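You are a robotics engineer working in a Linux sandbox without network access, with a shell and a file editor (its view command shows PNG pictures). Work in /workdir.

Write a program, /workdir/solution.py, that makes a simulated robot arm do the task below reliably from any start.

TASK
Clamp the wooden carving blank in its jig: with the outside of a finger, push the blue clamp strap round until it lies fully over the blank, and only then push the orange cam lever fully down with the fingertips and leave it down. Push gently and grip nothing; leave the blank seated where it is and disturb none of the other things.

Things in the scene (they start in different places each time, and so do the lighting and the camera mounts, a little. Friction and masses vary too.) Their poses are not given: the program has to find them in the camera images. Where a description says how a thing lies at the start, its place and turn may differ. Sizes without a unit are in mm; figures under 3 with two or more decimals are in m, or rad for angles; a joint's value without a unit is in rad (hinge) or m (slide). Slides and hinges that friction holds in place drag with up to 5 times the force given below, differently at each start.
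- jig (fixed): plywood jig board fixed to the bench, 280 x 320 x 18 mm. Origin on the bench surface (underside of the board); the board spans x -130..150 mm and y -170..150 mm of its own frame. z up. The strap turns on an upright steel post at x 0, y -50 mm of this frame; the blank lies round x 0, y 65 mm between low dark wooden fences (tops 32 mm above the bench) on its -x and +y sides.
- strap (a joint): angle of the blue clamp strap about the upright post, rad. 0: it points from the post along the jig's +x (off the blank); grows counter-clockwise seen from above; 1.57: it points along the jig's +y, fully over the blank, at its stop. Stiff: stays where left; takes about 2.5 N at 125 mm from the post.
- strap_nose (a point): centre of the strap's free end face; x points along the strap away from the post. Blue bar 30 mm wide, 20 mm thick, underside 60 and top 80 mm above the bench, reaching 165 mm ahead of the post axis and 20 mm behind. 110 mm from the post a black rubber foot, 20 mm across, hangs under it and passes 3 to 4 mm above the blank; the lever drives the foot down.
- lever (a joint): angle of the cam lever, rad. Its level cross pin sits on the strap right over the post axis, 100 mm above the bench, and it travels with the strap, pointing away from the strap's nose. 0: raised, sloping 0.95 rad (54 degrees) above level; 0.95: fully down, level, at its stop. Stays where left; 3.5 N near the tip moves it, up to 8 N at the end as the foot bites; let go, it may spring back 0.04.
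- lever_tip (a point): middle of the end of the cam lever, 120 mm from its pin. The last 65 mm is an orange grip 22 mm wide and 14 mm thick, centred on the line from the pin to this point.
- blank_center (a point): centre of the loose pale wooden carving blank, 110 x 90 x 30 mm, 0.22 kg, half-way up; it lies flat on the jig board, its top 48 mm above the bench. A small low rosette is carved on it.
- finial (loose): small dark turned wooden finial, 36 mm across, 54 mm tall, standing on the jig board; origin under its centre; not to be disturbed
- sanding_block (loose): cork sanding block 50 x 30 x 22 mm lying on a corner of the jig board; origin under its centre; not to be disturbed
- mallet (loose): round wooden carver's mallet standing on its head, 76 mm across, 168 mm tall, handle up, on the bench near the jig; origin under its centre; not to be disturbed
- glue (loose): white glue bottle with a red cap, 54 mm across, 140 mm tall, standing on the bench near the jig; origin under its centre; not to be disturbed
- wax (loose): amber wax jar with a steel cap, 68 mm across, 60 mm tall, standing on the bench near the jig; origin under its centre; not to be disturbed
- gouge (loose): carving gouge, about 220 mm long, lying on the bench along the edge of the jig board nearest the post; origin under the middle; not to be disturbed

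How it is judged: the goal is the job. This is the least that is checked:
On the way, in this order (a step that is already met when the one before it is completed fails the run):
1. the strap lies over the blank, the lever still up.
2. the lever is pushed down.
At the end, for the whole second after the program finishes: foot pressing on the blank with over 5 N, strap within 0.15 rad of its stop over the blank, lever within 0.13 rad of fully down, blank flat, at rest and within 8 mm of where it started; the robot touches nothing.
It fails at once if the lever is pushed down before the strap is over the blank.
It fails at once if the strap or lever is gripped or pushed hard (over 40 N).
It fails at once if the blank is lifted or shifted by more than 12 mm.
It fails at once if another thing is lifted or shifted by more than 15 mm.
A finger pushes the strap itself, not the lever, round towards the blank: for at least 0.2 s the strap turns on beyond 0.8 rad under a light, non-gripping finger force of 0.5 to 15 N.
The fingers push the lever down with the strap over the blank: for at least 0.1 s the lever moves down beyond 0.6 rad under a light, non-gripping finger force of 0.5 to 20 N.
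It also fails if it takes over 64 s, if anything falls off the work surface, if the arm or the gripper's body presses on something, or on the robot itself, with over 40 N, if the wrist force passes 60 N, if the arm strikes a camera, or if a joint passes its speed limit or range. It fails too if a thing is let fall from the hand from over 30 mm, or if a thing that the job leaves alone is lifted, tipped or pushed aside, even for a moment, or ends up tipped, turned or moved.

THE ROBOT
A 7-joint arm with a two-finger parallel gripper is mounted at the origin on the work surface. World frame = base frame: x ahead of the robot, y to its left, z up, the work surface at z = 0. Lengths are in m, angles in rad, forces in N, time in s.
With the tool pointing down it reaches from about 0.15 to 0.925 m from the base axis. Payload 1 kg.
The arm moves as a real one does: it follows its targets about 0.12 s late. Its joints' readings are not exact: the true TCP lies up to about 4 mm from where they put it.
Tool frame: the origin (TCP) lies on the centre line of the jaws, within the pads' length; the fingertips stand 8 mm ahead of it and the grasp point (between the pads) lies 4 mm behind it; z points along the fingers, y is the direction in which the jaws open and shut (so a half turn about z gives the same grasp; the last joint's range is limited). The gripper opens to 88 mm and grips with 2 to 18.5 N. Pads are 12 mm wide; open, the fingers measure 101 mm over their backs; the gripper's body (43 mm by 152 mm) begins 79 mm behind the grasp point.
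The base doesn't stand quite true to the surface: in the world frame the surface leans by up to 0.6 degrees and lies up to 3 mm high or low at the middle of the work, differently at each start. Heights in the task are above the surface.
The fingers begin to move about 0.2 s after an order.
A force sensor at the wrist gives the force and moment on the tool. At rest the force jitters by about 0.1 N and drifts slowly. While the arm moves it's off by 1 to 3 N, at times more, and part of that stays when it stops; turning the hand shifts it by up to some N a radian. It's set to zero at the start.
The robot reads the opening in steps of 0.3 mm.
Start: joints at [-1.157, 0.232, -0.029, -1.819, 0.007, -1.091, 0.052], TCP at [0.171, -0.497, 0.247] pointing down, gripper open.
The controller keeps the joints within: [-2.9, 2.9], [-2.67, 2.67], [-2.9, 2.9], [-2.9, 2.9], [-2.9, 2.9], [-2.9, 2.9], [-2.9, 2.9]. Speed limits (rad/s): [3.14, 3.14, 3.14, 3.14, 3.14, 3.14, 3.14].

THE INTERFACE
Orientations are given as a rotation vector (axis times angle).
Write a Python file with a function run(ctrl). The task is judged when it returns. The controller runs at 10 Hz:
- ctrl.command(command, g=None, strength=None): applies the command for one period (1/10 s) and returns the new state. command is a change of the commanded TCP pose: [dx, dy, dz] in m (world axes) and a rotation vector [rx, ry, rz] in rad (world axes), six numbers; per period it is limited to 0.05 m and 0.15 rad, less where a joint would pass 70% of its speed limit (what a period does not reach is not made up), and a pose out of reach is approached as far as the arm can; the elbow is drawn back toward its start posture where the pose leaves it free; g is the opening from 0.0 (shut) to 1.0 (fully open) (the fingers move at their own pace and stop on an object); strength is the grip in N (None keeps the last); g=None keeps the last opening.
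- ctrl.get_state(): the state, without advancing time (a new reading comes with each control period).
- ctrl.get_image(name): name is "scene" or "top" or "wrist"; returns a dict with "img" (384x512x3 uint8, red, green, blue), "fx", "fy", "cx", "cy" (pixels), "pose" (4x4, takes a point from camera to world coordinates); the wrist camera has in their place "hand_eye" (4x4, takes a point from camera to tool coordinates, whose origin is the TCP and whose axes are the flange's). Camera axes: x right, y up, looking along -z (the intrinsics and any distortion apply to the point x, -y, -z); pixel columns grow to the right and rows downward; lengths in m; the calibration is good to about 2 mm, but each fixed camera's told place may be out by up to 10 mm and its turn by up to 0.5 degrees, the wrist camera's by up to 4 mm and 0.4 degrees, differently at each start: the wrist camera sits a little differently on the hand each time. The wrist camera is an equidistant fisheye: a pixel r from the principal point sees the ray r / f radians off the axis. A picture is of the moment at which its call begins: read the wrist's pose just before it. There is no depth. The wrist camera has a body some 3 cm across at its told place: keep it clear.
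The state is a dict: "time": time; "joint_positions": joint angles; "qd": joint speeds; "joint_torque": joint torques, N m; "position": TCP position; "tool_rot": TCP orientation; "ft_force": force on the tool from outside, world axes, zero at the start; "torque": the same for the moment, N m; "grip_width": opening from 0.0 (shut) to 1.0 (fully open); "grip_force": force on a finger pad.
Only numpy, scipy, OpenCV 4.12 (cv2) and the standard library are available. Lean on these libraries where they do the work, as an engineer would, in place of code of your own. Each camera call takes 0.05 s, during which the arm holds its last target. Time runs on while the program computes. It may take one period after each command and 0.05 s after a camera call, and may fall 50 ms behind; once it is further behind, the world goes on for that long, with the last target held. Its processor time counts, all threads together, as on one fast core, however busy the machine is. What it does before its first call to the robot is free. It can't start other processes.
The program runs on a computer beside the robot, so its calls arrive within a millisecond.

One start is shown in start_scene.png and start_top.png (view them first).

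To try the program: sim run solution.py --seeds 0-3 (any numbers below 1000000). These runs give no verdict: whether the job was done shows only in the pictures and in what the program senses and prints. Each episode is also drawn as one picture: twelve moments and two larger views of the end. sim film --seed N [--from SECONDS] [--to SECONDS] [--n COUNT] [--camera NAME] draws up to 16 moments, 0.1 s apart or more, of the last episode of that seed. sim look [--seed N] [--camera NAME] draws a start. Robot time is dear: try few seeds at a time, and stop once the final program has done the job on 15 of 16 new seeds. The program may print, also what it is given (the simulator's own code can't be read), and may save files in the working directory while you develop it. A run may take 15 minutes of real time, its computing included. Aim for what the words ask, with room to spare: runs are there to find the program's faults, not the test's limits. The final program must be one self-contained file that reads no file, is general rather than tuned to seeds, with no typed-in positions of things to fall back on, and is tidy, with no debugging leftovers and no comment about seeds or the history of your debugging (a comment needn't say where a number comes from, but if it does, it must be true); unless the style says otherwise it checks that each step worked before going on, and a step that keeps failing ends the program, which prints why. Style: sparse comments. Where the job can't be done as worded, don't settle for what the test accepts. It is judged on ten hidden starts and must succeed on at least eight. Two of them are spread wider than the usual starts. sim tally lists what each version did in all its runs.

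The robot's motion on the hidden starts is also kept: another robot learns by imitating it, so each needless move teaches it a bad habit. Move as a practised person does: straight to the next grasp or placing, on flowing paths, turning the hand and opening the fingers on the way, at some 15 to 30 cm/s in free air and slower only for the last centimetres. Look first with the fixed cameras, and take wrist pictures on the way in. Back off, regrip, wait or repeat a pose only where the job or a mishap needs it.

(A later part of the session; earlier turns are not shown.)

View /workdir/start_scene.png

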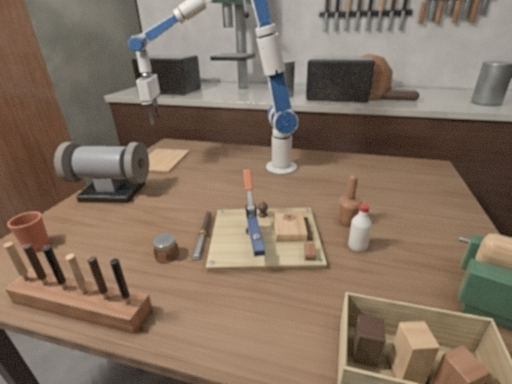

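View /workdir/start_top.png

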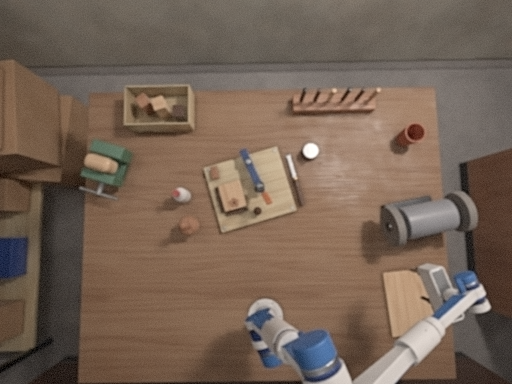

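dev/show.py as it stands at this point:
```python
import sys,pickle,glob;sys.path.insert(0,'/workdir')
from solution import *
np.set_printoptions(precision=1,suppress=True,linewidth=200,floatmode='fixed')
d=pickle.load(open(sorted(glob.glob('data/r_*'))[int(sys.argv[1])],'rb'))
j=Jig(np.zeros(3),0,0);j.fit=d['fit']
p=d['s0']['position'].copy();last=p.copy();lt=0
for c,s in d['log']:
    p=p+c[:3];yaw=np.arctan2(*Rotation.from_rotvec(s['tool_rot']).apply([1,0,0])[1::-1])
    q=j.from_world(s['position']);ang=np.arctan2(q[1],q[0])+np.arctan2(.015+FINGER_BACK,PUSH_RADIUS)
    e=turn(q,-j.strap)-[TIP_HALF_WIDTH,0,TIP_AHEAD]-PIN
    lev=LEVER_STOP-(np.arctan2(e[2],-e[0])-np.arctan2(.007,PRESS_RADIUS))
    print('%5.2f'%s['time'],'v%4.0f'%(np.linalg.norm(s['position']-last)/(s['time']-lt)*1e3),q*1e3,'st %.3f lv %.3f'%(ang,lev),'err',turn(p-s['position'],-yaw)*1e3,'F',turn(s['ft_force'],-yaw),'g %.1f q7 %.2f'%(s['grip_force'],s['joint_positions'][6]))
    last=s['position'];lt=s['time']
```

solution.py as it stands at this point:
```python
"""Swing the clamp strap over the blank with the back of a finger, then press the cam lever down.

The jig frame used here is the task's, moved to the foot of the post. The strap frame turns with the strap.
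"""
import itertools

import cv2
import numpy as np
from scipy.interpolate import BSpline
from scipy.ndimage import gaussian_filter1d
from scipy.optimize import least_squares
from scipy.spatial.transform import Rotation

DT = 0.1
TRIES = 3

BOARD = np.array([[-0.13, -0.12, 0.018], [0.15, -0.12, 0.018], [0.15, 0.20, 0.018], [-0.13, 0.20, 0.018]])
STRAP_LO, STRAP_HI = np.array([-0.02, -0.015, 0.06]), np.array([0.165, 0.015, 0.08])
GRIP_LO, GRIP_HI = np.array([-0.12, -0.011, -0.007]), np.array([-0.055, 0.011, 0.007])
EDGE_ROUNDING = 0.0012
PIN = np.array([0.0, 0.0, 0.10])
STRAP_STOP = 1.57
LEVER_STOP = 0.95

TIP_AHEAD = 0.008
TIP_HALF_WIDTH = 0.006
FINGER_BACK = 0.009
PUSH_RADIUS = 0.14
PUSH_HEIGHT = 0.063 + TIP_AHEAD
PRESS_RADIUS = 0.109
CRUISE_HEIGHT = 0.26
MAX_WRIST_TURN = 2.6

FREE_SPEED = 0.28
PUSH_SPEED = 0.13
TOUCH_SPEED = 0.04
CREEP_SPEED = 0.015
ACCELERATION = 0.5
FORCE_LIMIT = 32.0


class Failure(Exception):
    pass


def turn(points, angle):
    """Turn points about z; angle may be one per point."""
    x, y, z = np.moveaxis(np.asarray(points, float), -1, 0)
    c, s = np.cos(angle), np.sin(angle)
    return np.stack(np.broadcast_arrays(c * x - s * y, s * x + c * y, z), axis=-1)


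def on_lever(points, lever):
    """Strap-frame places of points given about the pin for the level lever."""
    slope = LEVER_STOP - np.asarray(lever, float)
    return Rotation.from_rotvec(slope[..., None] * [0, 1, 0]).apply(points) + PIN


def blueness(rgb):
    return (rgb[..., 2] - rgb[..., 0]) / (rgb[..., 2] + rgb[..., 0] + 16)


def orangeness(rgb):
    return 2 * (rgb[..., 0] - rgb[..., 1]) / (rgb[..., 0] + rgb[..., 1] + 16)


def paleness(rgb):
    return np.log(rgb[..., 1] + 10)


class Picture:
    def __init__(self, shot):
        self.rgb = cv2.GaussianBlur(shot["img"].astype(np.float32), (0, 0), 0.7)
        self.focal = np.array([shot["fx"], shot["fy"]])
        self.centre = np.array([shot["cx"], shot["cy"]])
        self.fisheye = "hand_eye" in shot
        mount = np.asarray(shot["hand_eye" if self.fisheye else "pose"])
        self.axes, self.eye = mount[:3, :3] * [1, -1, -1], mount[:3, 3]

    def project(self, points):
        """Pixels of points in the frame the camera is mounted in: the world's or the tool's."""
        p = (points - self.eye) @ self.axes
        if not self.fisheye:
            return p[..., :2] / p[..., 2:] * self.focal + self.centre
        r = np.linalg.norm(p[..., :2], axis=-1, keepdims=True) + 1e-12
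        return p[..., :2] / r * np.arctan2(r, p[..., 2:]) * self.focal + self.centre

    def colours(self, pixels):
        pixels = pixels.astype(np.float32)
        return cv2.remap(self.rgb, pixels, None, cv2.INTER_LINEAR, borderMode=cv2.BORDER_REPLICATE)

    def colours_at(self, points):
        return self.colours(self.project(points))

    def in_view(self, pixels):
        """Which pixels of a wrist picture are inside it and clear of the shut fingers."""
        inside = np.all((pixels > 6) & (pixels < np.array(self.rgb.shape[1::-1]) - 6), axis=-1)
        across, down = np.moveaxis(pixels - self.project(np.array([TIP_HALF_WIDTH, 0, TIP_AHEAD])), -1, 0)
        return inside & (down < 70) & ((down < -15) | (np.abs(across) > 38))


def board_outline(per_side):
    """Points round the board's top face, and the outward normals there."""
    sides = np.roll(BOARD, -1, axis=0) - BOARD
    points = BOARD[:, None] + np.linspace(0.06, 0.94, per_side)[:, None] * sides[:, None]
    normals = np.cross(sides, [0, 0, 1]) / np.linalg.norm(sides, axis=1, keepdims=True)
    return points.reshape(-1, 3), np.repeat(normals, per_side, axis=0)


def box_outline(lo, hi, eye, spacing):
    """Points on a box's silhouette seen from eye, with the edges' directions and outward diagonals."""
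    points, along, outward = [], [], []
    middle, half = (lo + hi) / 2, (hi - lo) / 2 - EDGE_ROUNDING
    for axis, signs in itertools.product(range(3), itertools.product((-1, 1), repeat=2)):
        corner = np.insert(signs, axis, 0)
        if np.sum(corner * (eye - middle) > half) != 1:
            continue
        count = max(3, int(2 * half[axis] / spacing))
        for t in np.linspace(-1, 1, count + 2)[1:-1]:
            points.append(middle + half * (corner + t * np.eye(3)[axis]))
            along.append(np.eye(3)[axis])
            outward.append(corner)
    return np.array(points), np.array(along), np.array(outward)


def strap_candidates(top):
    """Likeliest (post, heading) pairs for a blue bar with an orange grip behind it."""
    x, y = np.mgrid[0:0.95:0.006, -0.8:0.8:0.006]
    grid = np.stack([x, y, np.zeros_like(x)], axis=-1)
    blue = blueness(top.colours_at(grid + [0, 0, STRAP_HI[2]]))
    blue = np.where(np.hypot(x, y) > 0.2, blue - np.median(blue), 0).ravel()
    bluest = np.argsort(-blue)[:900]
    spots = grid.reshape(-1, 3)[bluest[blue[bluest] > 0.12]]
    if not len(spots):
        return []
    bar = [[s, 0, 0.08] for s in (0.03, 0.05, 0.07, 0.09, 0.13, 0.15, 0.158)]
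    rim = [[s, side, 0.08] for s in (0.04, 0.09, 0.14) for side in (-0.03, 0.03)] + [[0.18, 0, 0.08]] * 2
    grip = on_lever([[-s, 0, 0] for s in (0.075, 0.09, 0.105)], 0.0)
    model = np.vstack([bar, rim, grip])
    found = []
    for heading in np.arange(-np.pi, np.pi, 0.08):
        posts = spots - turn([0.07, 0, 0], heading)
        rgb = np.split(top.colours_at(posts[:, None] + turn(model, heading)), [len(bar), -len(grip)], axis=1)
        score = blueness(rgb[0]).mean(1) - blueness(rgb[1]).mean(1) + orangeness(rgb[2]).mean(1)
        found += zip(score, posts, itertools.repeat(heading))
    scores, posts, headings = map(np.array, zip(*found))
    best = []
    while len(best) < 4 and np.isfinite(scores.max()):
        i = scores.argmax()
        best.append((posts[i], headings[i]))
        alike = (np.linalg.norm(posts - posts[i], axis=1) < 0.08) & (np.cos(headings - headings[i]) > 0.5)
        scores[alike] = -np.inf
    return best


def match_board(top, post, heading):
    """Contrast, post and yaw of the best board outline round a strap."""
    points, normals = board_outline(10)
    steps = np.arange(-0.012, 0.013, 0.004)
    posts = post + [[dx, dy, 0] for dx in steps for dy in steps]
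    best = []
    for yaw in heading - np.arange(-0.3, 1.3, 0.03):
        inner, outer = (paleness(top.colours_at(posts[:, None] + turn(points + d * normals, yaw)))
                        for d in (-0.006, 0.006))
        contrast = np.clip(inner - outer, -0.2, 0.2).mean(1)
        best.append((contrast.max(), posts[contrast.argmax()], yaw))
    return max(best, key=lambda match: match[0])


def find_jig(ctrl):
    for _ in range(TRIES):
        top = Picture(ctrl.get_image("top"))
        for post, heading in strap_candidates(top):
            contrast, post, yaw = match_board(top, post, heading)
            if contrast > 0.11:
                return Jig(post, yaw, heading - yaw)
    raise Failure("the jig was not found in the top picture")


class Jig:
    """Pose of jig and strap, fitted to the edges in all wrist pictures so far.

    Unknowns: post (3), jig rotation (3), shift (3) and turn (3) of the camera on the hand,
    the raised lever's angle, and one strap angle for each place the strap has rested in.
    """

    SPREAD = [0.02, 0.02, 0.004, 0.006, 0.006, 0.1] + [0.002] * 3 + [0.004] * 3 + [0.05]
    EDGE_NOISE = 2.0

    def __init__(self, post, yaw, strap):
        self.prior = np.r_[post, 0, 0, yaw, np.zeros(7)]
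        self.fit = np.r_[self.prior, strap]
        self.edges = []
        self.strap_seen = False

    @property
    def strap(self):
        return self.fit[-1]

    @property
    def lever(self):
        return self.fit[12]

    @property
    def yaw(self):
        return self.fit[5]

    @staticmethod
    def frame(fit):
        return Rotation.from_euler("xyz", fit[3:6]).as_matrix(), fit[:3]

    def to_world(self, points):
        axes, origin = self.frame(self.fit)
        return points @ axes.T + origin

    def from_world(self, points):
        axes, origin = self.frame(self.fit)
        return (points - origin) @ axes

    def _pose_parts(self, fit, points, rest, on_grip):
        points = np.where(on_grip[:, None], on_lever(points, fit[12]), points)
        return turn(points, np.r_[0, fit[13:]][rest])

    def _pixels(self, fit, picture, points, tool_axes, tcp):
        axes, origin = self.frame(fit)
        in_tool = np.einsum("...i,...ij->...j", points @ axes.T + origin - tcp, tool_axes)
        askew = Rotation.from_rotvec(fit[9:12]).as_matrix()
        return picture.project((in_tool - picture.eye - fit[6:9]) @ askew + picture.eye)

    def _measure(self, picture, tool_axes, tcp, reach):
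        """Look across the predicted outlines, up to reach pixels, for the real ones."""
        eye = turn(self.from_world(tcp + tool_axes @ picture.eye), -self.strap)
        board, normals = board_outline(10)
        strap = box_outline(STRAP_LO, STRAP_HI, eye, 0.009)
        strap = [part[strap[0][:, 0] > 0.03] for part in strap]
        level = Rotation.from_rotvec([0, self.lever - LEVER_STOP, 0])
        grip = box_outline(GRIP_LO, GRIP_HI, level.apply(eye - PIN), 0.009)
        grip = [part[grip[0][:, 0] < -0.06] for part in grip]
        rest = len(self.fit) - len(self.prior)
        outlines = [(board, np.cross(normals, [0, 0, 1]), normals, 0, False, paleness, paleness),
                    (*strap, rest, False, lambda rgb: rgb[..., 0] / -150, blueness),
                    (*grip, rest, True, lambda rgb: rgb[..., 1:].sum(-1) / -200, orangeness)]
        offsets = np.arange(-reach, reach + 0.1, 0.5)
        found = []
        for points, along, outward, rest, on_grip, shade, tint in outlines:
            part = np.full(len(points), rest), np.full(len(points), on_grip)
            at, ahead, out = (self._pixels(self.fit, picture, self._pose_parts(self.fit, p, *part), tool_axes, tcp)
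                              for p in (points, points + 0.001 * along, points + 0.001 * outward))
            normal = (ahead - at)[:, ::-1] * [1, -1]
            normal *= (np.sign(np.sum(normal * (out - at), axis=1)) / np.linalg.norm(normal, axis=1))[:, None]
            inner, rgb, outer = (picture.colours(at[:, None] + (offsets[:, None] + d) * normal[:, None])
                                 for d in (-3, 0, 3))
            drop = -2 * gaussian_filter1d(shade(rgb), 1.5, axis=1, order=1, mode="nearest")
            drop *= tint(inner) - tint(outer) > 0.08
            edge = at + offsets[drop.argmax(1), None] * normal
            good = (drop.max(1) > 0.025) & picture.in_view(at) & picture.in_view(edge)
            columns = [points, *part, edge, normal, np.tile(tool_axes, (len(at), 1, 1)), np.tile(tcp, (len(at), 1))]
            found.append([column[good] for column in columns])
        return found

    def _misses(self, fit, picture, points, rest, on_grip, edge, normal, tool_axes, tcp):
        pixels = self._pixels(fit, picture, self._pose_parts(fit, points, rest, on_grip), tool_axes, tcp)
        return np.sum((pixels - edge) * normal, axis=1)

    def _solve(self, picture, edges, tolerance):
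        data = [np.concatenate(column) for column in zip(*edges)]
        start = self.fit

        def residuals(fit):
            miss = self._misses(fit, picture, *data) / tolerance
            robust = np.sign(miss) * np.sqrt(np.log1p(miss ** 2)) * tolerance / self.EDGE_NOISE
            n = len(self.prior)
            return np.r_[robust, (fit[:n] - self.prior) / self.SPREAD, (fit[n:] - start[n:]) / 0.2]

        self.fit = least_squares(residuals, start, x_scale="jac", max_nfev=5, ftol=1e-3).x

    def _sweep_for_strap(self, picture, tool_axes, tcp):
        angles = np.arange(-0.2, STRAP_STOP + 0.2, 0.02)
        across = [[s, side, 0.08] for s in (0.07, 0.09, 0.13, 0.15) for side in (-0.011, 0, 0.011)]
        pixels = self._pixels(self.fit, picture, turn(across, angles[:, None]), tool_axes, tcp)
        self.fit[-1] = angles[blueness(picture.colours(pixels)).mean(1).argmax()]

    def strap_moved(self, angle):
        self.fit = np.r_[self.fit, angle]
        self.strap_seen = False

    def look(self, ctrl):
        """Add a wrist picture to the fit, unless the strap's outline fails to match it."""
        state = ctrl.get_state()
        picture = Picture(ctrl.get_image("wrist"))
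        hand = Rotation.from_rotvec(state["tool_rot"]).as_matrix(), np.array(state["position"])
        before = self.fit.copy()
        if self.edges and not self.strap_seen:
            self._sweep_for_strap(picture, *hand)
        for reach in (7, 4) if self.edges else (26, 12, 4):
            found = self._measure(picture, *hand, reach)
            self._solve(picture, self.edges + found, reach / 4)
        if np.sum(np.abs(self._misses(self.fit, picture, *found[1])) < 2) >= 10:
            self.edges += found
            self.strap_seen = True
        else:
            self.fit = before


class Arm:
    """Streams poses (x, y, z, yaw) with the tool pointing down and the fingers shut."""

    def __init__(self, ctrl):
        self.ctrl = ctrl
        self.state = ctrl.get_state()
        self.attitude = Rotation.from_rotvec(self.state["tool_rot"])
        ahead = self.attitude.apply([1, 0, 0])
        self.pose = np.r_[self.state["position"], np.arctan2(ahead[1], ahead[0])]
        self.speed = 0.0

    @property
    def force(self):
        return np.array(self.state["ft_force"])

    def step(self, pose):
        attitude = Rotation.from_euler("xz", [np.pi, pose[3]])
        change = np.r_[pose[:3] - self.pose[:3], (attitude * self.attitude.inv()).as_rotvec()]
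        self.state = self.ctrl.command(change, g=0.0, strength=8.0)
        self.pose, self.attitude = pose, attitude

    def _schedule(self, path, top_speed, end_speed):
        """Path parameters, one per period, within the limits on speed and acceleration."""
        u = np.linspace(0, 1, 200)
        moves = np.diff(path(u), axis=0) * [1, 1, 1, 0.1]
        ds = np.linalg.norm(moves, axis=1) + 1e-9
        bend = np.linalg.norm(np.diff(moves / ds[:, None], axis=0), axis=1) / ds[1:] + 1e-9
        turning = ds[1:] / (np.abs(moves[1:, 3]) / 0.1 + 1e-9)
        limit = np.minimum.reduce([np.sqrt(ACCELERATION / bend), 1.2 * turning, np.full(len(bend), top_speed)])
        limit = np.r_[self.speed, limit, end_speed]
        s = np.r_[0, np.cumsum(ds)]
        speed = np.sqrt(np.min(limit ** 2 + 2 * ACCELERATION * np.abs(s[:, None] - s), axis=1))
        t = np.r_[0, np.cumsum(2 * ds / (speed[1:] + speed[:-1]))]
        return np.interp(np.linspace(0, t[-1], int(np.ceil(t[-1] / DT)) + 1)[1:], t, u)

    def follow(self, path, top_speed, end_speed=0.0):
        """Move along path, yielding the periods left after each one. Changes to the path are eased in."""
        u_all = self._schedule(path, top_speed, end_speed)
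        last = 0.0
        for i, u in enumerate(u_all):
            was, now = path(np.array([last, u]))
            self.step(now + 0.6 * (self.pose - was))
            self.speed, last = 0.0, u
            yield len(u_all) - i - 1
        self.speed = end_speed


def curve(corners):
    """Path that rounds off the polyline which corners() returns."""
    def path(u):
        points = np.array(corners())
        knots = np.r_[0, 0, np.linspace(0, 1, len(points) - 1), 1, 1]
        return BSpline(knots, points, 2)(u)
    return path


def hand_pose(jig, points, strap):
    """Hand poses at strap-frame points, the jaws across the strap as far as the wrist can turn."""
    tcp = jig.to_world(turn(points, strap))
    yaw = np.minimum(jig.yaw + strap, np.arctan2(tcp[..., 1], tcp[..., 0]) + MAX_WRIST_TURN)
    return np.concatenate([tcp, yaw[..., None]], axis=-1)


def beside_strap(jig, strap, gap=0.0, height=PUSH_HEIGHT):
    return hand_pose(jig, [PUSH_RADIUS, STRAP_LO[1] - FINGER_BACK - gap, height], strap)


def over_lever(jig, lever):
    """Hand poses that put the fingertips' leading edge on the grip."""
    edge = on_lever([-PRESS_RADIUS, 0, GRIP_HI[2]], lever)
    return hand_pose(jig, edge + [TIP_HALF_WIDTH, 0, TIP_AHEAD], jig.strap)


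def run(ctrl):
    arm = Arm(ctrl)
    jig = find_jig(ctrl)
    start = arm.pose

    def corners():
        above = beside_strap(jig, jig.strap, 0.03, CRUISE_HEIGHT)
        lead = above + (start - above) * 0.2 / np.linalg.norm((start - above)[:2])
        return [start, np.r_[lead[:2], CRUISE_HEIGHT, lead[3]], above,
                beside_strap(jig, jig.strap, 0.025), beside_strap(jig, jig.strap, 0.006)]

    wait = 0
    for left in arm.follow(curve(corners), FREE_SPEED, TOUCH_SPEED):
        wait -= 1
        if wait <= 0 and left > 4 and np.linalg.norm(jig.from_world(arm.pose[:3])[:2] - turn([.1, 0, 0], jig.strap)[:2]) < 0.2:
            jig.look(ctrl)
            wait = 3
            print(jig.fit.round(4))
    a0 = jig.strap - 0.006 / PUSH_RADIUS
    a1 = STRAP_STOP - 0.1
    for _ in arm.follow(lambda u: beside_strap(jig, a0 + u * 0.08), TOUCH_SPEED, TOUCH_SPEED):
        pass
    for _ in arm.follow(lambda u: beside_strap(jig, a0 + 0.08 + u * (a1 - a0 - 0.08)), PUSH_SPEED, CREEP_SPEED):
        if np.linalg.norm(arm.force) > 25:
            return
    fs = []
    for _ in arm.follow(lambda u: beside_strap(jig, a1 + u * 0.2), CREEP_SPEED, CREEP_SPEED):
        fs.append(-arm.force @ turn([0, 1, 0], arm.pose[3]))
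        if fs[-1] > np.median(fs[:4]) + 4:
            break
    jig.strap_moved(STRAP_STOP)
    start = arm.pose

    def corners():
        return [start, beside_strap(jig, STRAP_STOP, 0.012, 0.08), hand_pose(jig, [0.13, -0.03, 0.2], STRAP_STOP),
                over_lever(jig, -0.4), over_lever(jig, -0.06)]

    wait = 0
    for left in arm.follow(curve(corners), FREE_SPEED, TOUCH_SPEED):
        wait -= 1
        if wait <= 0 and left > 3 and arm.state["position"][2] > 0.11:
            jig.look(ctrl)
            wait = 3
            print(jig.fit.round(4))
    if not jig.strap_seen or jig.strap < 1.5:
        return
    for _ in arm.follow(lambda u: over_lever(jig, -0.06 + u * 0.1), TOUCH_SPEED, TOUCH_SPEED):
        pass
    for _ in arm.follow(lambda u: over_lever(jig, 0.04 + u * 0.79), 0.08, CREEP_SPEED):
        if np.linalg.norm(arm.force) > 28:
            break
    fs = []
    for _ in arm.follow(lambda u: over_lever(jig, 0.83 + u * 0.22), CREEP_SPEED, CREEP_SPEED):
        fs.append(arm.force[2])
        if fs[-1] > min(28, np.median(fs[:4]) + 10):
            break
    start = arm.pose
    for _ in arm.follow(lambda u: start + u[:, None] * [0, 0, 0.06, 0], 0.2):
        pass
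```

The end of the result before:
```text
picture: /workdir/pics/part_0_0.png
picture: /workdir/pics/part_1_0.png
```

```bash
cd /workdir; python3 - <<'E'
s=open('solution.py').read()
head=s[:s.index("class Jig:")]
a=head.index("TIP_AHEAD =");b=head.index("class Failure")
head=head[:a]+'''STRAP_SLACK = 0.08
LEVER_SLACK = 0.11

TIP_AHEAD = 0.008
TIP_HALF_WIDTH = 0.006
FINGER_BACK = 0.0065
PUSH_RADIUS = 0.148
PUSH_HEIGHT = 0.063 + TIP_AHEAD
PRESS_RADIUS = 0.110
TOUCH_GAP = 0.007
CRUISE_HEIGHT = 0.26
MAX_WRIST_TURN = 2.6

FREE_SPEED = 0.27
STRAP_SPEED = 0.15
LEVER_SPEED = 0.09
TOUCH_SPEED = 0.045
CREEP_SPEED = 0.013
TURN_SPEED = 1.2
ACCELERATION = 0.6

STOP_RISE = 3.5
BUMP_FORCE = 15.0
FORCE_LIMIT = 30.0
GIVE_PER_NEWTON = 0.0001
MAX_GIVE = 0.003


'''+head[b:]
head=head.replace("LEVER_STOP = 0.95\n\n","LEVER_STOP = 0.95\n").replace("DT = 0.1\n","DT = 0.1\nPICTURE_TIME = 0.05\n")
body='''class Jig:
    """Pose of jig, strap and lever, fitted to the edges in all wrist pictures so far.

    The fit holds the post (3), the jig's rotation (3), the camera's shift (3) and turn (3) on the hand,
    and then a slot for each angle at which the strap or the lever has rested.
    """

    EDGE_NOISE = 2.0
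    FIXED = -1

    def __init__(self, post, yaw, strap):
        self.fit = self.prior = np.r_[post, 0, 0, yaw, np.zeros(6)]
        self.spread = np.r_[0.02, 0.02, 0.004, 0.006, 0.006, 0.1, [0.002] * 3, [0.004] * 3]
        self.edges = []
        self.lever_moved(0.0)
        self.strap_moved(strap)

    def _new_slot(self, angle):
        self.fit, self.prior, self.spread = np.r_[self.fit, angle], np.r_[self.prior, angle], np.r_[self.spread, 0.3]
        return len(self.fit) - 1

    def lever_moved(self, angle):
        self.lever_slot = self._new_slot(angle)

    def strap_moved(self, angle):
        self.strap_slot = self._new_slot(angle)
        self.strap_seen = False

    @property
    def strap(self):
        return self.fit[self.strap_slot]

    @property
    def lever(self):
        return self.fit[self.lever_slot]

    @property
    def yaw(self):
        return self.fit[5]

    def to_world(self, points):
        return points @ Rotation.from_euler("xyz", self.fit[3:6]).as_matrix().T + self.fit[:3]

    def from_world(self, points):
        return (points - self.fit[:3]) @ Rotation.from_euler("xyz", self.fit[3:6]).as_matrix()

    def _pose_parts(self, fit, points, slots):
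        strap, lever = slots.T
        points = np.where(lever[:, None] == self.FIXED, points, on_lever(points, fit[lever]))
        return turn(points, np.where(strap == self.FIXED, 0, fit[strap]))

    @staticmethod
    def _pixels(fit, picture, points, tool_axes, tcp):
        world = points @ Rotation.from_euler("xyz", fit[3:6]).as_matrix().T + fit[:3]
        in_tool = np.einsum("...i,...ij->...j", world - tcp, tool_axes)
        askew = Rotation.from_rotvec(fit[9:12]).as_matrix()
        return picture.project((in_tool - picture.eye - fit[6:9]) @ askew + picture.eye)

    def _measure(self, picture, tool_axes, tcp, reach):
        """Edges of board, strap and grip, sought up to reach pixels across their predicted outlines."""
        eye = turn(self.from_world(tcp + tool_axes @ picture.eye), -self.strap)
        level = Rotation.from_rotvec([0, self.lever - LEVER_STOP, 0])
        board, normals = board_outline(10)
        strap = box_outline(STRAP_LO, STRAP_HI, eye, 0.009)
        grip = box_outline(GRIP_LO, GRIP_HI, level.apply(eye - PIN), 0.007)
        # An edge is placed where the shade drops fastest, and counts only if the tint drops there too.
        outlines = [
            ([board, np.cross(normals, [0, 0, 1]), normals], [self.FIXED, self.FIXED], paleness, paleness),
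            (strap[:, strap[0, :, 0] > 0.03], [self.strap_slot, self.FIXED],
             lambda rgb: -rgb[..., 0] / 150, blueness),
            (grip[:, grip[0, :, 0] < -0.06], [self.strap_slot, self.lever_slot],
             lambda rgb: (rgb[..., 0] - rgb[..., 1]) / 100, orangeness),
        ]
        offsets = np.arange(-reach, reach + 0.1, 0.5)
        found = []
        for (points, along, outward), slots, shade, tint in outlines:
            slots = np.tile(slots, (len(points), 1))
            at, ahead, out = (self._pixels(self.fit, picture, self._pose_parts(self.fit, p, slots), tool_axes, tcp)
                              for p in (points, points + 0.001 * along, points + 0.001 * outward))
            normal = (ahead - at)[:, ::-1] * [1, -1]
            normal *= (np.sign(np.sum(normal * (out - at), axis=1)) / np.linalg.norm(normal, axis=1))[:, None]
            inner, rgb, outer = (picture.colours(at[:, None] + (offsets[:, None] + d) * normal[:, None])
                                 for d in (-3, 0, 3))
            drop = -2 * gaussian_filter1d(shade(rgb), 1.5, axis=1, order=1, mode="nearest")
            drop *= tint(inner) - tint(outer) > 0.08
            edge = at + offsets[drop.argmax(1), None] * normal
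            good = (drop.max(1) > 0.025) & picture.in_view(at) & picture.in_view(edge)
            columns = points, slots, edge, normal, np.tile(tool_axes, (len(at), 1, 1)), np.tile(tcp, (len(at), 1))
            found.append([column[good] for column in columns])
        return found

    def _misses(self, fit, picture, points, slots, edge, normal, tool_axes, tcp):
        pixels = self._pixels(fit, picture, self._pose_parts(fit, points, slots), tool_axes, tcp)
        return np.sum((pixels - edge) * normal, axis=1)

    def _solve(self, picture, edges, tolerance):
        data = [np.concatenate(column) for column in zip(*edges)]

        def residuals(fit):
            miss = self._misses(fit, picture, *data) / tolerance
            robust = np.sign(miss) * np.sqrt(np.log1p(miss ** 2)) * tolerance / self.EDGE_NOISE
            return np.r_[robust, (fit - self.prior) / self.spread]

        self.fit = least_squares(residuals, self.fit, x_scale="jac", max_nfev=5, ftol=1e-3).x

    def _bluest_angle(self, picture, tool_axes, tcp):
        angles = np.arange(-0.3, STRAP_STOP + 0.2, 0.02)
        face = [[s, side, STRAP_HI[2]] for s in (0.07, 0.09, 0.13, 0.15) for side in (-0.011, 0, 0.011)]
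        pixels = self._pixels(self.fit, picture, turn(face, angles[:, None]), tool_axes, tcp)
        return angles[blueness(picture.colours(pixels)).mean(1).argmax()]

    def look(self, ctrl):
        """Add a wrist picture to the fit, unless the strap's outline fails to match it."""
        state = ctrl.get_state()
        picture = Picture(ctrl.get_image("wrist"))
        hand = Rotation.from_rotvec(state["tool_rot"]).as_matrix(), np.array(state["position"])
        before, self.fit = self.fit, self.fit.copy()
        if self.edges and not self.strap_seen:
            self.fit[self.strap_slot] = self._bluest_angle(picture, *hand)
        for reach in (10, 4) if self.edges else (26, 12, 4):
            found = self._measure(picture, *hand, reach)
            self._solve(picture, self.edges + found, reach / 4)
        matches = np.abs(self._misses(self.fit, picture, *found[1])) < 2
        if matches.sum() >= max(8, 0.6 * len(matches)):
            self.edges += found
            self.strap_seen = True
        else:
            self.fit = before


class Arm:
    """Streams poses (x, y, z, yaw) with the tool pointing down and the fingers shut."""

    def __init__(self, ctrl):
        self.ctrl = ctrl
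        self.state = ctrl.get_state()
        self.attitude = Rotation.from_rotvec(self.state["tool_rot"])
        ahead = self.attitude.apply([1, 0, 0])
        self.pose = np.r_[self.state["position"], np.arctan2(ahead[1], ahead[0])]
        self.target = self.pose[:3]
        self.give = np.zeros(3)
        self.forces = [np.zeros(3)]
        self.speed = 0.0
        self.clock = 0.0

    @property
    def position(self):
        return np.array(self.state["position"])

    def step(self, pose):
        target, attitude = pose[:3] + self.give, Rotation.from_euler("xz", [np.pi, pose[3]])
        change = np.r_[target - self.target, (attitude * self.attitude.inv()).as_rotvec()]
        self.state = self.ctrl.command(change, g=0.0, strength=8.0)
        self.forces.append(np.array(self.state["ft_force"]))
        self.pose, self.target, self.attitude = pose, target, attitude

    def look(self, jig):
        jig.look(self.ctrl)
        self.clock += PICTURE_TIME

    def _timetable(self, path, top_speed, end_speed):
        """Times and path parameters within the limits on speed and acceleration."""
        u = np.linspace(0, 1, 200)
        moves = np.diff(path(u), axis=0)
        ds = np.linalg.norm(moves[:, :3], axis=1) + 1e-9
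        bend = np.linalg.norm(np.diff(moves[:, :3] / ds[:, None], axis=0), axis=1) / ds[1:] + 1e-9
        turning = np.abs(moves[1:, 3]) / ds[1:] + 1e-9
        limit = np.minimum(np.minimum(np.sqrt(ACCELERATION / bend), TURN_SPEED / turning), top_speed)
        limit = np.r_[self.speed, limit, end_speed]
        s = np.r_[0, np.cumsum(ds)]
        speed = np.sqrt(np.min(limit ** 2 + 2 * ACCELERATION * np.abs(s[:, None] - s), axis=1))
        return np.r_[0, np.cumsum(2 * ds / (speed[1:] + speed[:-1]))], u

    def follow(self, path, top_speed, end_speed=0.0):
        """Move along path, yielding the time left after each period. Changes to the path are eased in."""
        times, params = self._timetable(path, top_speed, end_speed)
        self.clock = self.speed = last = 0.0
        while last < 1 - 1e-9:
            left = times[-1] - self.clock
            self.clock += left / max(1, round(left / DT))
            u = np.interp(self.clock, times, params)
            was, now = path(np.array([last, u]))
            self.step(now + 0.6 * (self.pose - was))
            last = u
            yield times[-1] - self.clock
        self.speed = end_speed

    def yield_sideways(self, force, direction):
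        """Shift the target so that friction across the push dies away."""
        across = force - (force @ direction) * direction
        excess = max(0.0, 1 - 1.0 / (np.linalg.norm(across) + 1e-9))
        self.give = np.clip(self.give + GIVE_PER_NEWTON * excess * across, -MAX_GIVE, MAX_GIVE)

    def ease_off(self):
        """Draw the target back to where the hand is."""
        self.give, self.speed = np.zeros(3), 0.0
        self.step(np.r_[self.position, self.pose[3]])


def curve(start, corners):
    """Path from start that rounds off the polyline which corners() returns."""
    def path(u):
        points = np.array([start, *corners()])
        knots = np.r_[0, 0, np.linspace(0, 1, len(points) - 1), 1, 1]
        return BSpline(knots, points, 2)(u)
    return path


def hand_pose(jig, points, strap):
    """Hand poses at strap-frame points, the jaws across the strap as far as the wrist can turn."""
    tcp = jig.to_world(turn(points, strap))
    yaw = np.minimum(jig.yaw + strap, np.arctan2(tcp[..., 1], tcp[..., 0]) + MAX_WRIST_TURN)
    return np.concatenate([tcp, yaw[..., None]], axis=-1)


def beside_strap(jig, strap, gap=0.0, height=PUSH_HEIGHT):
    """Hand poses that put the back of a finger to the strap's side."""
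    return hand_pose(jig, [PUSH_RADIUS, STRAP_LO[1] - FINGER_BACK - gap, height], strap)


def over_lever(jig, lever):
    """Hand poses that put the fingertips' leading edge on the grip."""
    edge = on_lever([-PRESS_RADIUS, 0, GRIP_HI[2]], lever)
    return hand_pose(jig, edge + [TIP_HALF_WIDTH, 0, TIP_AHEAD], jig.strap)


def make_sure_of_strap(arm, jig):
    for _ in range(TRIES):
        if not jig.strap_seen:
            arm.step(arm.pose)
            jig.look(arm.ctrl)
    if not jig.strap_seen:
        raise Failure("the strap was not recognised in the wrist pictures")


def fly(arm, jig, corners):
    """Move through free air to just short of a contact, taking wrist pictures while over the strap."""
    wait = 0
    for count, time_left in enumerate(arm.follow(curve(arm.pose, corners), FREE_SPEED, TOUCH_SPEED)):
        if count > 3 and np.linalg.norm(arm.forces[-1]) > BUMP_FORCE:
            raise Failure("the hand ran into something")
        offset = arm.position - jig.to_world(turn([0.08, 0, STRAP_HI[2]], jig.strap))
        wait -= 1
        if time_left < 0.6 and not jig.strap_seen:
            make_sure_of_strap(arm, jig)
        elif wait <= 0 and time_left > 0.3 and offset[2] > 0.04 and np.linalg.norm(offset[:2]) < 0.17:
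            arm.look(jig)
            wait = 3


def push_to_stop(arm, pose_at, start, stop, radius, speed):
    """Push along the arc pose_at(angle). Returns the angle at which the stop was felt, or None."""
    angles = np.arange(start - 0.2, stop + 0.2, 0.002)
    arc = pose_at(angles)[:, :3]
    tangents = np.gradient(arc, axis=0)
    tangents /= np.linalg.norm(tangents, axis=1, keepdims=True)
    zero = np.mean(arm.forces[-3:], axis=0)
    touched, nearly, beyond = start + 2 * TOUCH_GAP / radius, stop - 0.003 / radius, stop + 0.018 / radius
    legs = [(start, min(touched, nearly - 0.01), TOUCH_SPEED, TOUCH_SPEED),
            (min(touched, nearly - 0.01), nearly, speed, CREEP_SPEED),
            (nearly, beyond, CREEP_SPEED, CREEP_SPEED)]
    loads = [0.0]
    for first, last, top_speed, end_speed in legs:
        for _ in arm.follow(lambda u: pose_at(first + u * (last - first)), top_speed, end_speed):
            here = np.linalg.norm(arc - arm.position, axis=1).argmin()
            force = arm.forces[-1] - zero
            load = -force @ tangents[here]
            too_hard = np.linalg.norm(force) > FORCE_LIMIT
            if angles[here] > stop - 0.007 / radius and (too_hard or load > min(loads[-3:]) + STOP_RISE):
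                arm.ease_off()
                return angles[here]
            if too_hard:
                arm.ease_off()
                return None
            loads.append(load)
            arm.yield_sideways(force, tangents[here])
    arm.ease_off()
    return None


def lever_start(jig):
    return jig.lever - TOUCH_GAP / PRESS_RADIUS


def swing_strap(arm, jig):
    """Push the strap to its stop and bring the fingertips to the lever, checking the strap on the way."""
    for _ in range(TRIES):
        start = arm.pose

        def to_strap():
            above = beside_strap(jig, jig.strap, 0.035, CRUISE_HEIGHT)
            lead = above + (start - above) * min(0.7, 0.2 / np.linalg.norm((start - above)[:2]))
            lead[2] = CRUISE_HEIGHT
            return [lead, above, beside_strap(jig, jig.strap, 0.025), beside_strap(jig, jig.strap, TOUCH_GAP)]

        fly(arm, jig, to_strap)
        felt = push_to_stop(arm, lambda angle: beside_strap(jig, angle), jig.strap - TOUCH_GAP / PUSH_RADIUS,
                            STRAP_STOP, PUSH_RADIUS, STRAP_SPEED)
        hand = jig.from_world(arm.position)
        reached = np.arctan2(hand[1], hand[0]) - np.arctan2(STRAP_LO[1] - FINGER_BACK, PUSH_RADIUS)
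        jig.strap_moved(reached)
        fly(arm, jig, lambda: [beside_strap(jig, reached, 0.008, PUSH_HEIGHT + 0.015),
                               hand_pose(jig, [0.10, -0.025, 0.18], reached),
                               over_lever(jig, jig.lever - 0.4), over_lever(jig, lever_start(jig))])
        print(f"strap: stop {describe(felt)}, seen at {jig.strap:.2f} rad")
        if jig.strap > STRAP_STOP - STRAP_SLACK:
            return
    raise Failure("the strap would not go over the blank, so the lever was left up")


def press_lever(arm, jig):
    """Press the lever to its stop, lift clear and check the clamp."""
    raised = jig.lever
    for attempt in range(TRIES):
        if attempt:
            jig.lever_moved(raised)
            above = np.r_[arm.pose[:2], CRUISE_HEIGHT, arm.pose[3]]
            fly(arm, jig, lambda: [above, over_lever(jig, raised - 0.4), over_lever(jig, lever_start(jig))])
        felt = push_to_stop(arm, lambda angle: over_lever(jig, angle), lever_start(jig),
                            LEVER_STOP, PRESS_RADIUS, LEVER_SPEED)
        lift(arm, 0.10)
        jig.lever_moved(raised if felt is None else felt)
        jig.strap_moved(jig.strap)
        make_sure_of_strap(arm, jig)
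        print(f"lever: stop {describe(felt)}, seen at {jig.lever:.2f} rad, strap at {jig.strap:.2f} rad")
        if jig.strap < STRAP_STOP - STRAP_SLACK:
            raise Failure("the strap turned off the blank while the lever was pressed")
        if felt is not None and jig.lever > LEVER_STOP - LEVER_SLACK:
            return
    raise Failure("the lever would not go fully down")


def describe(felt):
    return "not felt" if felt is None else f"felt at {felt:.2f} rad"


def lift(arm, height):
    start = arm.pose
    for _ in arm.follow(lambda u: start + u[:, None] * [0, 0, height, 0], FREE_SPEED):
        pass


def run(ctrl):
    arm = Arm(ctrl)
    try:
        jig = find_jig(ctrl)
        swing_strap(arm, jig)
        press_lever(arm, jig)
        print("blank clamped")
    except Failure as failure:
        print(f"stopped: {failure}")
        arm.ease_off()
        if arm.pose[2] < 0.2:
            lift(arm, 0.22 - arm.pose[2])
'''
head=head.replace("return np.array(points), np.array(along), np.array(outward)","return np.array([points, along, outward])")
open('solution.py','w').write(head+body)
E
sed -i 's/j=Jig(np.zeros(3),0,0);j.fit=d\[.fit.\]/j=Jig(np.zeros(3),0,0);j.fit=d["fit"];j.strap_slot=14/' dev/show.py
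cat solution.py dev/wrap_tail.py > dev/w.py; sim run dev/w.py --seeds 9; python3 dev/show.py -1
```

```text
seed 9: ran (12.84 s, 0.09 s of it while the program computed)
  peaks (forces smoothed over 0.04 s; joint_speed as a share of its limit): {'wrist_N': 14.71, 'joint_speed': 0.29}
  printed:
    strap: stop felt at 1.57 rad, seen at 1.57 rad
    stopped: the strap was not recognised in the wrist pictures
    /workdir/data/r_2159140.pkl [ 0.5355 -0.0328  0.0001  0.0008  0.0003  0.4453 -0.0012  0.0009  0.      0.0011 -0.0025 -0.005   0.0375  0.4466  1.5653  0.9538  1.5653]
seed 9 drawn, picture: /workdir/pics/film_5_9.png
1 run
 0.24 v   2 [-528.9 -261.0  246.8] st -2.539 lv 0.539 err [-3.2  5.9 -0.3] F [ 0.1 -0.3 -0.1] g 0.0 q7 0.05
 0.34 v  44 [-524.8 -259.6  247.5] st -2.538 lv 0.534 err [-4.5  8.3 -0.7] F [-0.1 -0.0 -0.3] g 0.0 q7 0.05
 0.44 v  84 [-517.0 -256.4  247.4] st -2.537 lv 0.530 err [-6.5 13.2 -0.3] F [ 0.8 -1.0 -0.2] g 0.0 q7 0.04
 0.54 v 135 [-504.5 -251.5  247.4] st -2.535 lv 0.522 err [-8.7 19.9  0.2] F [ 0.7 -0.8  0.5] g 0.0 q7 0.03
 0.64 v 200 [-485.9 -244.3  247.7] st -2.531 lv 0.509 err [-9.9 26.2  0.5] F [-0.2 -0.3  1.7] g 0.0 q7 0.01
 0.74 v 252 [-462.3 -235.3  248.4] st -2.527 lv 0.491 err [-8.7 28.5  0.6] F [-0.1 -0.7 -0.5] g 0.0 q7 -0.01
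 0.84 v 270 [-437.1 -225.6  249.1] st -2.521 lv 0.471 err [-6.6 29.2  0.4] F [-0.0  0.3  0.4] g 0.0 q7 -0.03
 0.94 v 271 [-411.9 -215.7  249.9] st -2.515 lv 0.449 err [-4.3 29.6  0.4] F [-0.2  0.6  0.2] g 0.0 q7 -0.04
 1.04 v 271 [-386.7 -205.8  250.6] st -2.508 lv 0.426 err [-2.0 29.8  0.3] F [-0.4 -0.2  1.2] g 0.0 q7 -0.06
 1.14 v 270 [-361.6 -195.9  251.2] st -2.501 lv 0.401 err [ 0.4 29.9  0.3] F [ 0.4  0.2 -0.2] g 0.0 q7 -0.08
 1.24 v 270 [-336.4 -186.2  251.9] st -2.492 lv 0.376 err [ 2.6 29.8  0.3] F [-0.5 -0.2 -1.1] g 0.0 q7 -0.10
 1.34 v 270 [-311.2 -176.4  252.5] st -2.482 lv 0.348 err [ 4.8 29.6  0.3] F [ 0.5  0.8 -0.0] g 0.0 q7 -0.11
 1.44 v 270 [-286.0 -166.5  253.2] st -2.470 lv 0.318 err [ 7.1 29.2  0.3] F [-0.3  0.2 -0.7] g 0.0 q7 -0.13
 1.54 v 269 [-261.2 -156.0  253.4] st -2.459 lv 0.287 err [10.1 28.4  0.6] F [ 0.2  0.6 -0.2] g 0.0 q7 -0.15
 1.64 v 268 [-236.6 -145.4  254.3] st -2.446 lv 0.250 err [13.2 27.4  0.4] F [-0.9 -0.9  1.2] g 0.0 q7 -0.16
 1.74 v 270 [-211.5 -135.6  255.2] st -2.427 lv 0.213 err [15.4 26.4  0.1] F [ 0.1 -0.6 -0.7] g 0.0 q7 -0.18
 1.84 v 270 [-186.4 -125.8  255.9] st -2.404 lv 0.174 err [17.4 25.2  0.0] F [ 0.8 -0.9  0.4] g 0.0 q7 -0.20
 1.94 v 270 [-161.3 -115.9  256.5] st -2.374 lv 0.134 err [19.4 23.9 -0.0] F [-0.6 -0.2 -0.9] g 0.0 q7 -0.21
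 2.04 v 270 [-136.2 -106.1  257.1] st -2.336 lv 0.091 err [21.3 22.3 -0.1] F [ 0.2 -0.0  0.7] g 0.0 q7 -0.23
 2.14 v 270 [-111.1  -96.2  257.7] st -2.283 lv 0.045 err [23.0 20.7 -0.1] F [0.3 2.5 0.1] g 0.0 q7 -0.25
 2.24 v 270 [-86.0 -86.4 258.3] st -2.209 lv -0.004 err [24.6 18.8 -0.2] F [0.4 1.6 1.6] g 0.0 q7 -0.27
 2.34 v 270 [-60.8 -76.5 258.9] st -2.098 lv -0.055 err [26.0 16.9 -0.3] F [ 0.1  0.2 -0.1] g 0.0 q7 -0.30
 2.44 v 270 [-35.7 -66.7 259.4] st -1.918 lv -0.109 err [27.3 14.9 -0.4] F [0.7 1.1 0.0] g 0.0 q7 -0.32
 2.59 v 224 [ -4.3 -54.4 259.9] st -1.506 lv -0.179 err [33.4 16.0 -0.2] F [-0.7 -0.2 -0.1] g 0.0 q7 -0.36
 2.69 v 296 [ 23.2 -43.5 260.5] st -0.936 lv -0.244 err [31.2 12.5 -0.4] F [-0.0  0.6  1.0] g 0.0 q7 -0.40
 2.79 v 293 [ 50.0 -31.7 260.7] st -0.421 lv -0.317 err [29.4  8.2 -0.9] F [0.7 0.5 1.1] g 0.0 q7 -0.43
 2.94 v 219 [ 80.3 -19.0 259.4] st -0.088 lv -0.396 err [34.6  6.7 -7.6] F [0.6 0.2 0.3] g 0.0 q7 -0.48
 3.04 v 283 [106.0  -8.7 253.6] st 0.062 lv -0.461 err [ 26.0   3.8 -12.6] F [ 0.2 -0.3  0.4] g 0.0 q7 -0.52
 3.14 v 249 [126.1   1.3 242.7] st 0.155 lv -0.528 err [ 17.7   1.0 -16.6] F [-0.1  1.0  0.4] g 0.0 q7 -0.55
 3.29 v 181 [143.4  10.7 223.9] st 0.219 lv -0.605 err [ 10.6  -0.1 -27.6] F [-0.2  0.8  1.0] g 0.0 q7 -0.57
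 3.39 v 234 [152.5  13.9 202.6] st 0.235 lv -0.649 err [  3.8   2.0 -31.5] F [0.2 0.5 0.6] g 0.0 q7 -0.58
 3.49 v 267 [155.8  17.5 176.3] st 0.256 lv -0.735 err [ -0.6   1.9 -30.8] F [-0.9  1.5 -0.0] g 0.0 q7 -0.59
 3.64 v 219 [155.7  19.7 143.6] st 0.270 lv -0.946 err [ -1.8   4.4 -38.1] F [0.1 1.0 0.5] g 0.0 q7 -0.58
 3.74 v 288 [154.4  22.8 115.0] st 0.291 lv -1.748 err [ -2.0   5.8 -29.2] F [-1.3  1.0 -1.0] g 0.0 q7 -0.57
 3.84 v 247 [150.6  27.4  91.1] st 0.324 lv 3.505 err [ -0.6   6.0 -17.1] F [-0.4  1.1 -0.4] g 0.0 q7 -0.57
 3.94 v 145 [147.9  32.5  77.7] st 0.360 lv 3.318 err [-0.4  6.5 -7.0] F [ 0.2  0.5 -0.8] g 0.0 q7 -0.56
 4.04 v  80 [145.5  37.7  72.2] st 0.398 lv 3.322 err [-0.2  5.4 -1.6] F [ 0.1  1.1 -0.7] g 0.0 q7 -0.56
 4.14 v  53 [143.5  42.3  70.3] st 0.431 lv 3.362 err [0.1 5.1 0.3] F [ 0.2  0.8 -0.2] g 0.0 q7 -0.57
 4.24 v  33 [142.4  45.4  70.5] st 0.453 lv 3.405 err [0.3 6.4 0.1] F [ 0.7 -4.1 -3.9] g 2.3 q7 -0.59
 4.34 v  16 [141.7  46.8  71.2] st 0.463 lv 3.430 err [ 1.4 12.6 -0.8] F [ 2.3 -6.2 -4.8] g 3.4 q7 -0.61
 4.44 v  66 [139.5  53.0  71.3] st 0.507 lv 3.500 err [ 2.2 19.5 -1.3] F [ 4.3 -7.3 -5.4] g 3.5 q7 -0.65
 4.54 v 117 [135.0  63.8  71.3] st 0.586 lv 3.595 err [ 2.8 22.9 -1.7] F [ 3.0 -6.7 -3.6] g 3.5 q7 -0.71
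 4.64 v 147 [128.2  76.8  71.3] st 0.684 lv 3.681 err [ 3.0 23.4 -1.9] F [ 2.8 -6.7 -2.9] g 3.5 q7 -0.78
 4.74 v 151 [119.9  89.5  71.3] st 0.785 lv 3.744 err [ 3.2 23.4 -2.1] F [ 0.7 -7.1 -2.6] g 3.5 q7 -0.85
 4.84 v 151 [110.4 101.2  71.4] st 0.886 lv 3.790 err [ 3.3 23.4 -2.3] F [ 0.5 -6.2 -1.3] g 3.5 q7 -0.93
 4.94 v 151 [ 99.7 111.9  71.4] st 0.987 lv 3.824 err [ 3.3 23.4 -2.4] F [ 0.8 -5.5 -1.2] g 3.5 q7 -1.02
 5.04 v 152 [ 88.0 121.6  71.5] st 1.089 lv 3.851 err [ 3.2 23.4 -2.5] F [-0.9 -6.3 -1.3] g 3.4 q7 -1.10
 5.14 v 153 [ 75.2 130.0  71.6] st 1.191 lv 3.871 err [ 3.1 23.2 -2.6] F [-1.1 -5.9 -0.4] g 3.4 q7 -1.19
 5.24 v 151 [ 61.8 137.0  71.7] st 1.291 lv 3.885 err [ 3.0 23.1 -2.6] F [-1.3 -6.1 -0.5] g 3.4 q7 -1.28
 5.34 v 144 [ 48.4 142.4  71.8] st 1.387 lv 3.896 err [ 2.8 19.3 -2.7] F [-2.0 -6.1 -0.6] g 3.3 q7 -1.37
 5.44 v 110 [ 37.9 145.6  71.9] st 1.460 lv 3.902 err [ 2.2 12.8 -2.8] F [-1.7 -5.5 -1.0] g 3.2 q7 -1.44
 5.54 v  56 [ 32.5 146.9  71.9] st 1.498 lv 3.905 err [ 1.7  8.5 -2.8] F [-2.3 -5.5 -0.2] g 3.2 q7 -1.48
 5.64 v  21 [ 30.4 147.4  71.9] st 1.511 lv 3.906 err [ 1.5  7.7 -2.8] F [-1.8 -5.4 -0.6] g 3.2 q7 -1.51
 5.74 v  13 [ 29.2 147.6  71.9] st 1.520 lv 3.906 err [ 1.5  7.8 -2.8] F [-2.3 -5.6 -0.4] g 3.2 q7 -1.52
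 5.84 v  13 [ 27.9 147.9  71.9] st 1.529 lv 3.906 err [ 1.4  7.8 -2.8] F [-1.8 -5.6 -0.7] g 3.2 q7 -1.54
 5.94 v  13 [ 26.6 148.1  71.9] st 1.537 lv 3.907 err [ 1.4  7.9 -2.8] F [-1.7 -5.4 -0.5] g 3.2 q7 -1.56
 6.04 v  13 [ 25.4 148.4  71.9] st 1.546 lv 3.907 err [ 1.4  7.9 -2.8] F [-1.9 -5.9 -0.5] g 3.2 q7 -1.57
 6.14 v  13 [ 24.1 148.6  71.9] st 1.554 lv 3.908 err [ 1.4  8.0 -2.8] F [-1.9 -5.7 -0.5] g 3.2 q7 -1.59
 6.24 v  13 [ 22.8 148.8  71.9] st 1.563 lv 3.908 err [ 1.4  8.0 -2.8] F [-1.8 -5.5 -0.4] g 3.2 q7 -1.60
 6.34 v  13 [ 21.5 149.0  72.0] st 1.571 lv 3.908 err [ 1.4  8.0 -2.8] F [-1.6 -5.3 -0.6] g 3.2 q7 -1.62
 6.44 v   2 [ 21.4 149.1  72.1] st 1.572 lv 3.909 err [ 1.5  9.2 -3.0] F [-2.7 -8.1 -4.1] g 4.5 q7 -1.63
 6.54 v   1 [ 21.4 149.2  72.1] st 1.572 lv 3.910 err [ 1.6 10.5 -3.3] F [ -3.1 -10.8  -6.3] g 5.5 q7 -1.65
 6.64 v   3 [ 21.5 149.3  72.4] st 1.572 lv 3.912 err [-0.1  0.0 -0.3] F [-2.4 -9.7 -8.1] g 5.1 q7 -1.66
 6.74 v  11 [ 21.6 149.7  73.5] st 1.572 lv 3.920 err [-0.9 -1.1  1.3] F [ 0.2 -0.9 -1.8] g 0.9 q7 -1.66
 6.84 v  19 [ 21.5 149.4  75.4] st 1.572 lv 3.931 err [-3.0 -3.4  7.5] F [ 0.9  0.4 -0.8] g 0.2 q7 -1.66
 6.94 v  68 [ 22.6 146.9  81.6] st 1.562 lv 3.970 err [-5.7 -4.1 14.8] F [ 0.1  1.3 -0.2] g 0.0 q7 -1.66
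 7.04 v 141 [ 25.1 142.0  94.6] st 1.540 lv 4.057 err [-9.1 -2.2 20.5] F [ 1.0  1.0 -0.8] g 0.0 q7 -1.66
 7.14 v 193 [ 26.5 134.8 112.5] st 1.521 lv -2.093 err [-13.5  -0.1  25.5] F [ 0.4  0.7 -0.6] g 0.0 q7 -1.67
 7.24 v 242 [ 26.4 123.8 134.0] st 1.505 lv -1.911 err [-17.8   1.9  25.2] F [ 1.0  0.9 -0.9] g 0.0 q7 -1.70
 7.39 v 220 [ 24.1 104.5 160.6] st 1.488 lv -1.638 err [-31.2   5.3  24.2] F [1.3 1.5 0.3] g 0.0 q7 -1.75
 7.49 v 309 [ 20.2  80.2 179.3] st 1.469 lv -1.363 err [-32.6   6.5  16.9] F [ 0.4  2.2 -0.3] g 0.0 q7 -1.81
 7.59 v 313 [ 15.5  52.9 193.8] st 1.431 lv -1.058 err [-32.2   7.3  10.0] F [ 1.3  1.8 -0.4] g 0.0 q7 -1.87
 7.74 v 238 [  8.3  19.8 205.1] st 1.320 lv -0.699 err [-34.3   5.9   3.4] F [1.4 0.8 0.1] g 0.0 q7 -1.94
 7.84 v 263 [  4.4  -6.0 208.8] st -0.789 lv -0.439 err [-25.6   3.8  -1.3] F [ 0.5 -0.1 -0.9] g 0.0 q7 -1.99
 7.94 v 210 [  1.5 -26.8 209.0] st -1.370 lv -0.243 err [-16.6   1.6  -3.8] F [ 0.6  1.0 -0.3] g 0.0 q7 -2.03
 8.04 v 132 [  0.2 -39.7 206.7] st -1.421 lv -0.124 err [-10.2   0.5  -3.6] F [ 0.3  0.4 -0.2] g 0.0 q7 -2.05
 8.14 v  81 [ -0.3 -47.2 203.8] st -1.434 lv -0.050 err [-6.6 -0.1 -3.2] F [ 0.6  0.9 -0.0] g 0.0 q7 -2.06
 8.24 v  56 [ -0.3 -52.1 201.1] st -1.432 lv 0.001 err [-5.6  0.0 -3.2] F [ 0.4  0.3 -0.1] g 0.0 q7 -2.07
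 8.34 v  46 [ -0.2 -55.9 198.5] st -1.431 lv 0.043 err [-5.5  0.1 -3.3] F [1.7 0.8 1.8] g 1.2 q7 -2.08
 8.44 v  49 [ -0.1 -59.9 195.7] st -1.429 lv 0.087 err [-7.0  0.2 -5.1] F [2.0 2.0 1.3] g 1.2 q7 -2.09
 8.54 v  71 [ -0.2 -65.5 191.3] st -1.429 lv 0.152 err [-7.9  0.3 -6.7] F [1.8 2.4 2.5] g 1.2 q7 -2.10
 8.64 v  87 [ -0.2 -71.9 185.4] st -1.429 lv 0.231 err [-7.4  0.4 -7.4] F [2.5 1.4 1.5] g 1.2 q7 -2.11
 8.74 v  90 [ -0.3 -78.0 178.8] st -1.430 lv 0.314 err [-6.6  0.4 -7.8] F [2.8 1.1 1.8] g 1.1 q7 -2.12
 8.84 v  89 [ -0.3 -83.5 171.8] st -1.430 lv 0.395 err [-5.8  0.4 -8.2] F [2.2 0.8 1.4] g 1.1 q7 -2.12
 8.94 v  89 [ -0.4 -88.4 164.4] st -1.431 lv 0.475 err [-5.1  0.3 -8.6] F [2.5 0.6 1.1] g 1.1 q7 -2.13
 9.04 v  87 [ -0.3 -92.7 156.7] st -1.430 lv 0.555 err [-4.3  0.4 -9.1] F [2.3 1.6 0.7] g 1.1 q7 -2.14
 9.14 v  87 [ -0.2 -96.5 148.9] st -1.429 lv 0.634 err [-3.2  0.5 -9.7] F [3.3 1.8 1.6] g 1.0 q7 -2.14
 9.24 v  89 [ -0.3 -99.5 140.6] st -1.429 lv 0.714 err [ -2.3   0.6 -10.0] F [2.6 1.2 1.7] g 1.0 q7 -2.15
 9.34 v  87 [  -0.3 -101.8  132.2] st -1.430 lv 0.793 err [ -1.4   0.6 -10.0] F [2.9 1.4 2.2] g 1.5 q7 -2.15
 9.44 v  78 [  -0.4 -103.2  124.6] st -1.430 lv 0.863 err [-0.3  0.6 -6.6] F [2.5 1.7 3.2] g 2.0 q7 -2.15
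 9.54 v  47 [  -0.5 -103.9  119.9] st -1.431 lv 0.906 err [ 0.3  0.6 -3.2] F [2.9 0.9 4.3] g 2.4 q7 -2.15
 9.64 v  21 [  -0.5 -104.1  117.8] st -1.431 lv 0.925 err [ 0.5  0.6 -2.5] F [3.8 0.7 5.0] g 2.5 q7 -2.16
 9.74 v  13 [  -0.5 -104.2  116.5] st -1.431 lv 0.937 err [ 0.7  0.6 -2.4] F [3.5 0.2 5.5] g 2.7 q7 -2.16
 9.84 v  12 [  -0.5 -104.3  115.3] st -1.431 lv 0.948 err [ 0.9  0.6 -2.6] F [3.3 0.6 5.7] g 2.8 q7 -2.16
 9.94 v   8 [  -0.5 -104.4  114.5] st -1.431 lv 0.955 err [ 1.1  0.6 -3.1] F [ 4.5  1.5 10.9] g 5.5 q7 -2.16
10.04 v   0 [  -0.5 -104.4  114.5] st -1.431 lv 0.955 err [ 0.0 -0.0  0.0] F [ 4.9  1.5 11.2] g 5.6 q7 -2.16
10.14 v   2 [  -0.5 -104.4  114.7] st -1.432 lv 0.953 err [-0.0 -0.1  3.0] F [ 3.2 -0.1  4.1] g 2.1 q7 -2.16
10.24 v  24 [  -2.7 -104.6  115.7] st -1.452 lv 0.944 err [ 0.3 -2.2 11.3] F [ 0.6  0.7 -0.7] g 0.0 q7 -2.16
10.34 v  81 [  -3.8 -104.9  123.8] st -1.463 lv 0.872 err [ 0.6 -3.3 18.9] F [ 0.4  0.9 -0.8] g 0.0 q7 -2.16
10.44 v 160 [  -2.7 -105.2  139.8] st -1.452 lv 0.735 err [ 0.8 -2.2 24.8] F [ 0.5  0.8 -0.5] g 0.0 q7 -2.16
10.54 v 207 [  -2.0 -105.3  160.4] st -1.445 lv 0.574 err [ 1.0 -1.5 26.0] F [0.7 0.9 0.1] g 0.0 q7 -2.16
10.64 v 212 [  -1.4 -105.5  181.6] st -1.440 lv 0.430 err [ 1.2 -0.9 20.4] F [ 0.2  0.5 -1.5] g 0.0 q7 -2.16
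10.74 v 167 [  -1.3 -105.8  198.3] st -1.439 lv 0.334 err [ 1.5 -0.8 13.1] F [ 0.2  0.6 -0.1] g 0.0 q7 -2.16
10.84 v 104 [  -1.1 -105.5  208.7] st -1.437 lv 0.279 err [ 1.2 -0.6  5.8] F [0.2 0.8 0.5] g 0.0 q7 -2.16
10.94 v  44 [  -1.0 -105.0  213.0] st -1.436 lv 0.256 err [ 0.7 -0.5  1.5] F [ 0.2  0.8 -0.1] g 0.0 q7 -2.17
11.09 v   7 [  -1.0 -104.3  213.8] st -1.436 lv 0.249 err [ 0.0 -0.5  0.8] F [ 0.6  0.9 -0.0] g 0.0 q7 -2.17
11.24 v   2 [  -0.8 -104.2  214.0] st -1.435 lv 0.248 err [-0.1 -0.3  0.6] F [ 0.4  0.9 -0.3] g 0.0 q7 -2.17
11.39 v   1 [  -0.7 -104.2  214.1] st -1.434 lv 0.247 err [-0.0  0.1 -0.1] F [ 0.3  0.9 -0.2] g 0.0 q7 -2.17
```

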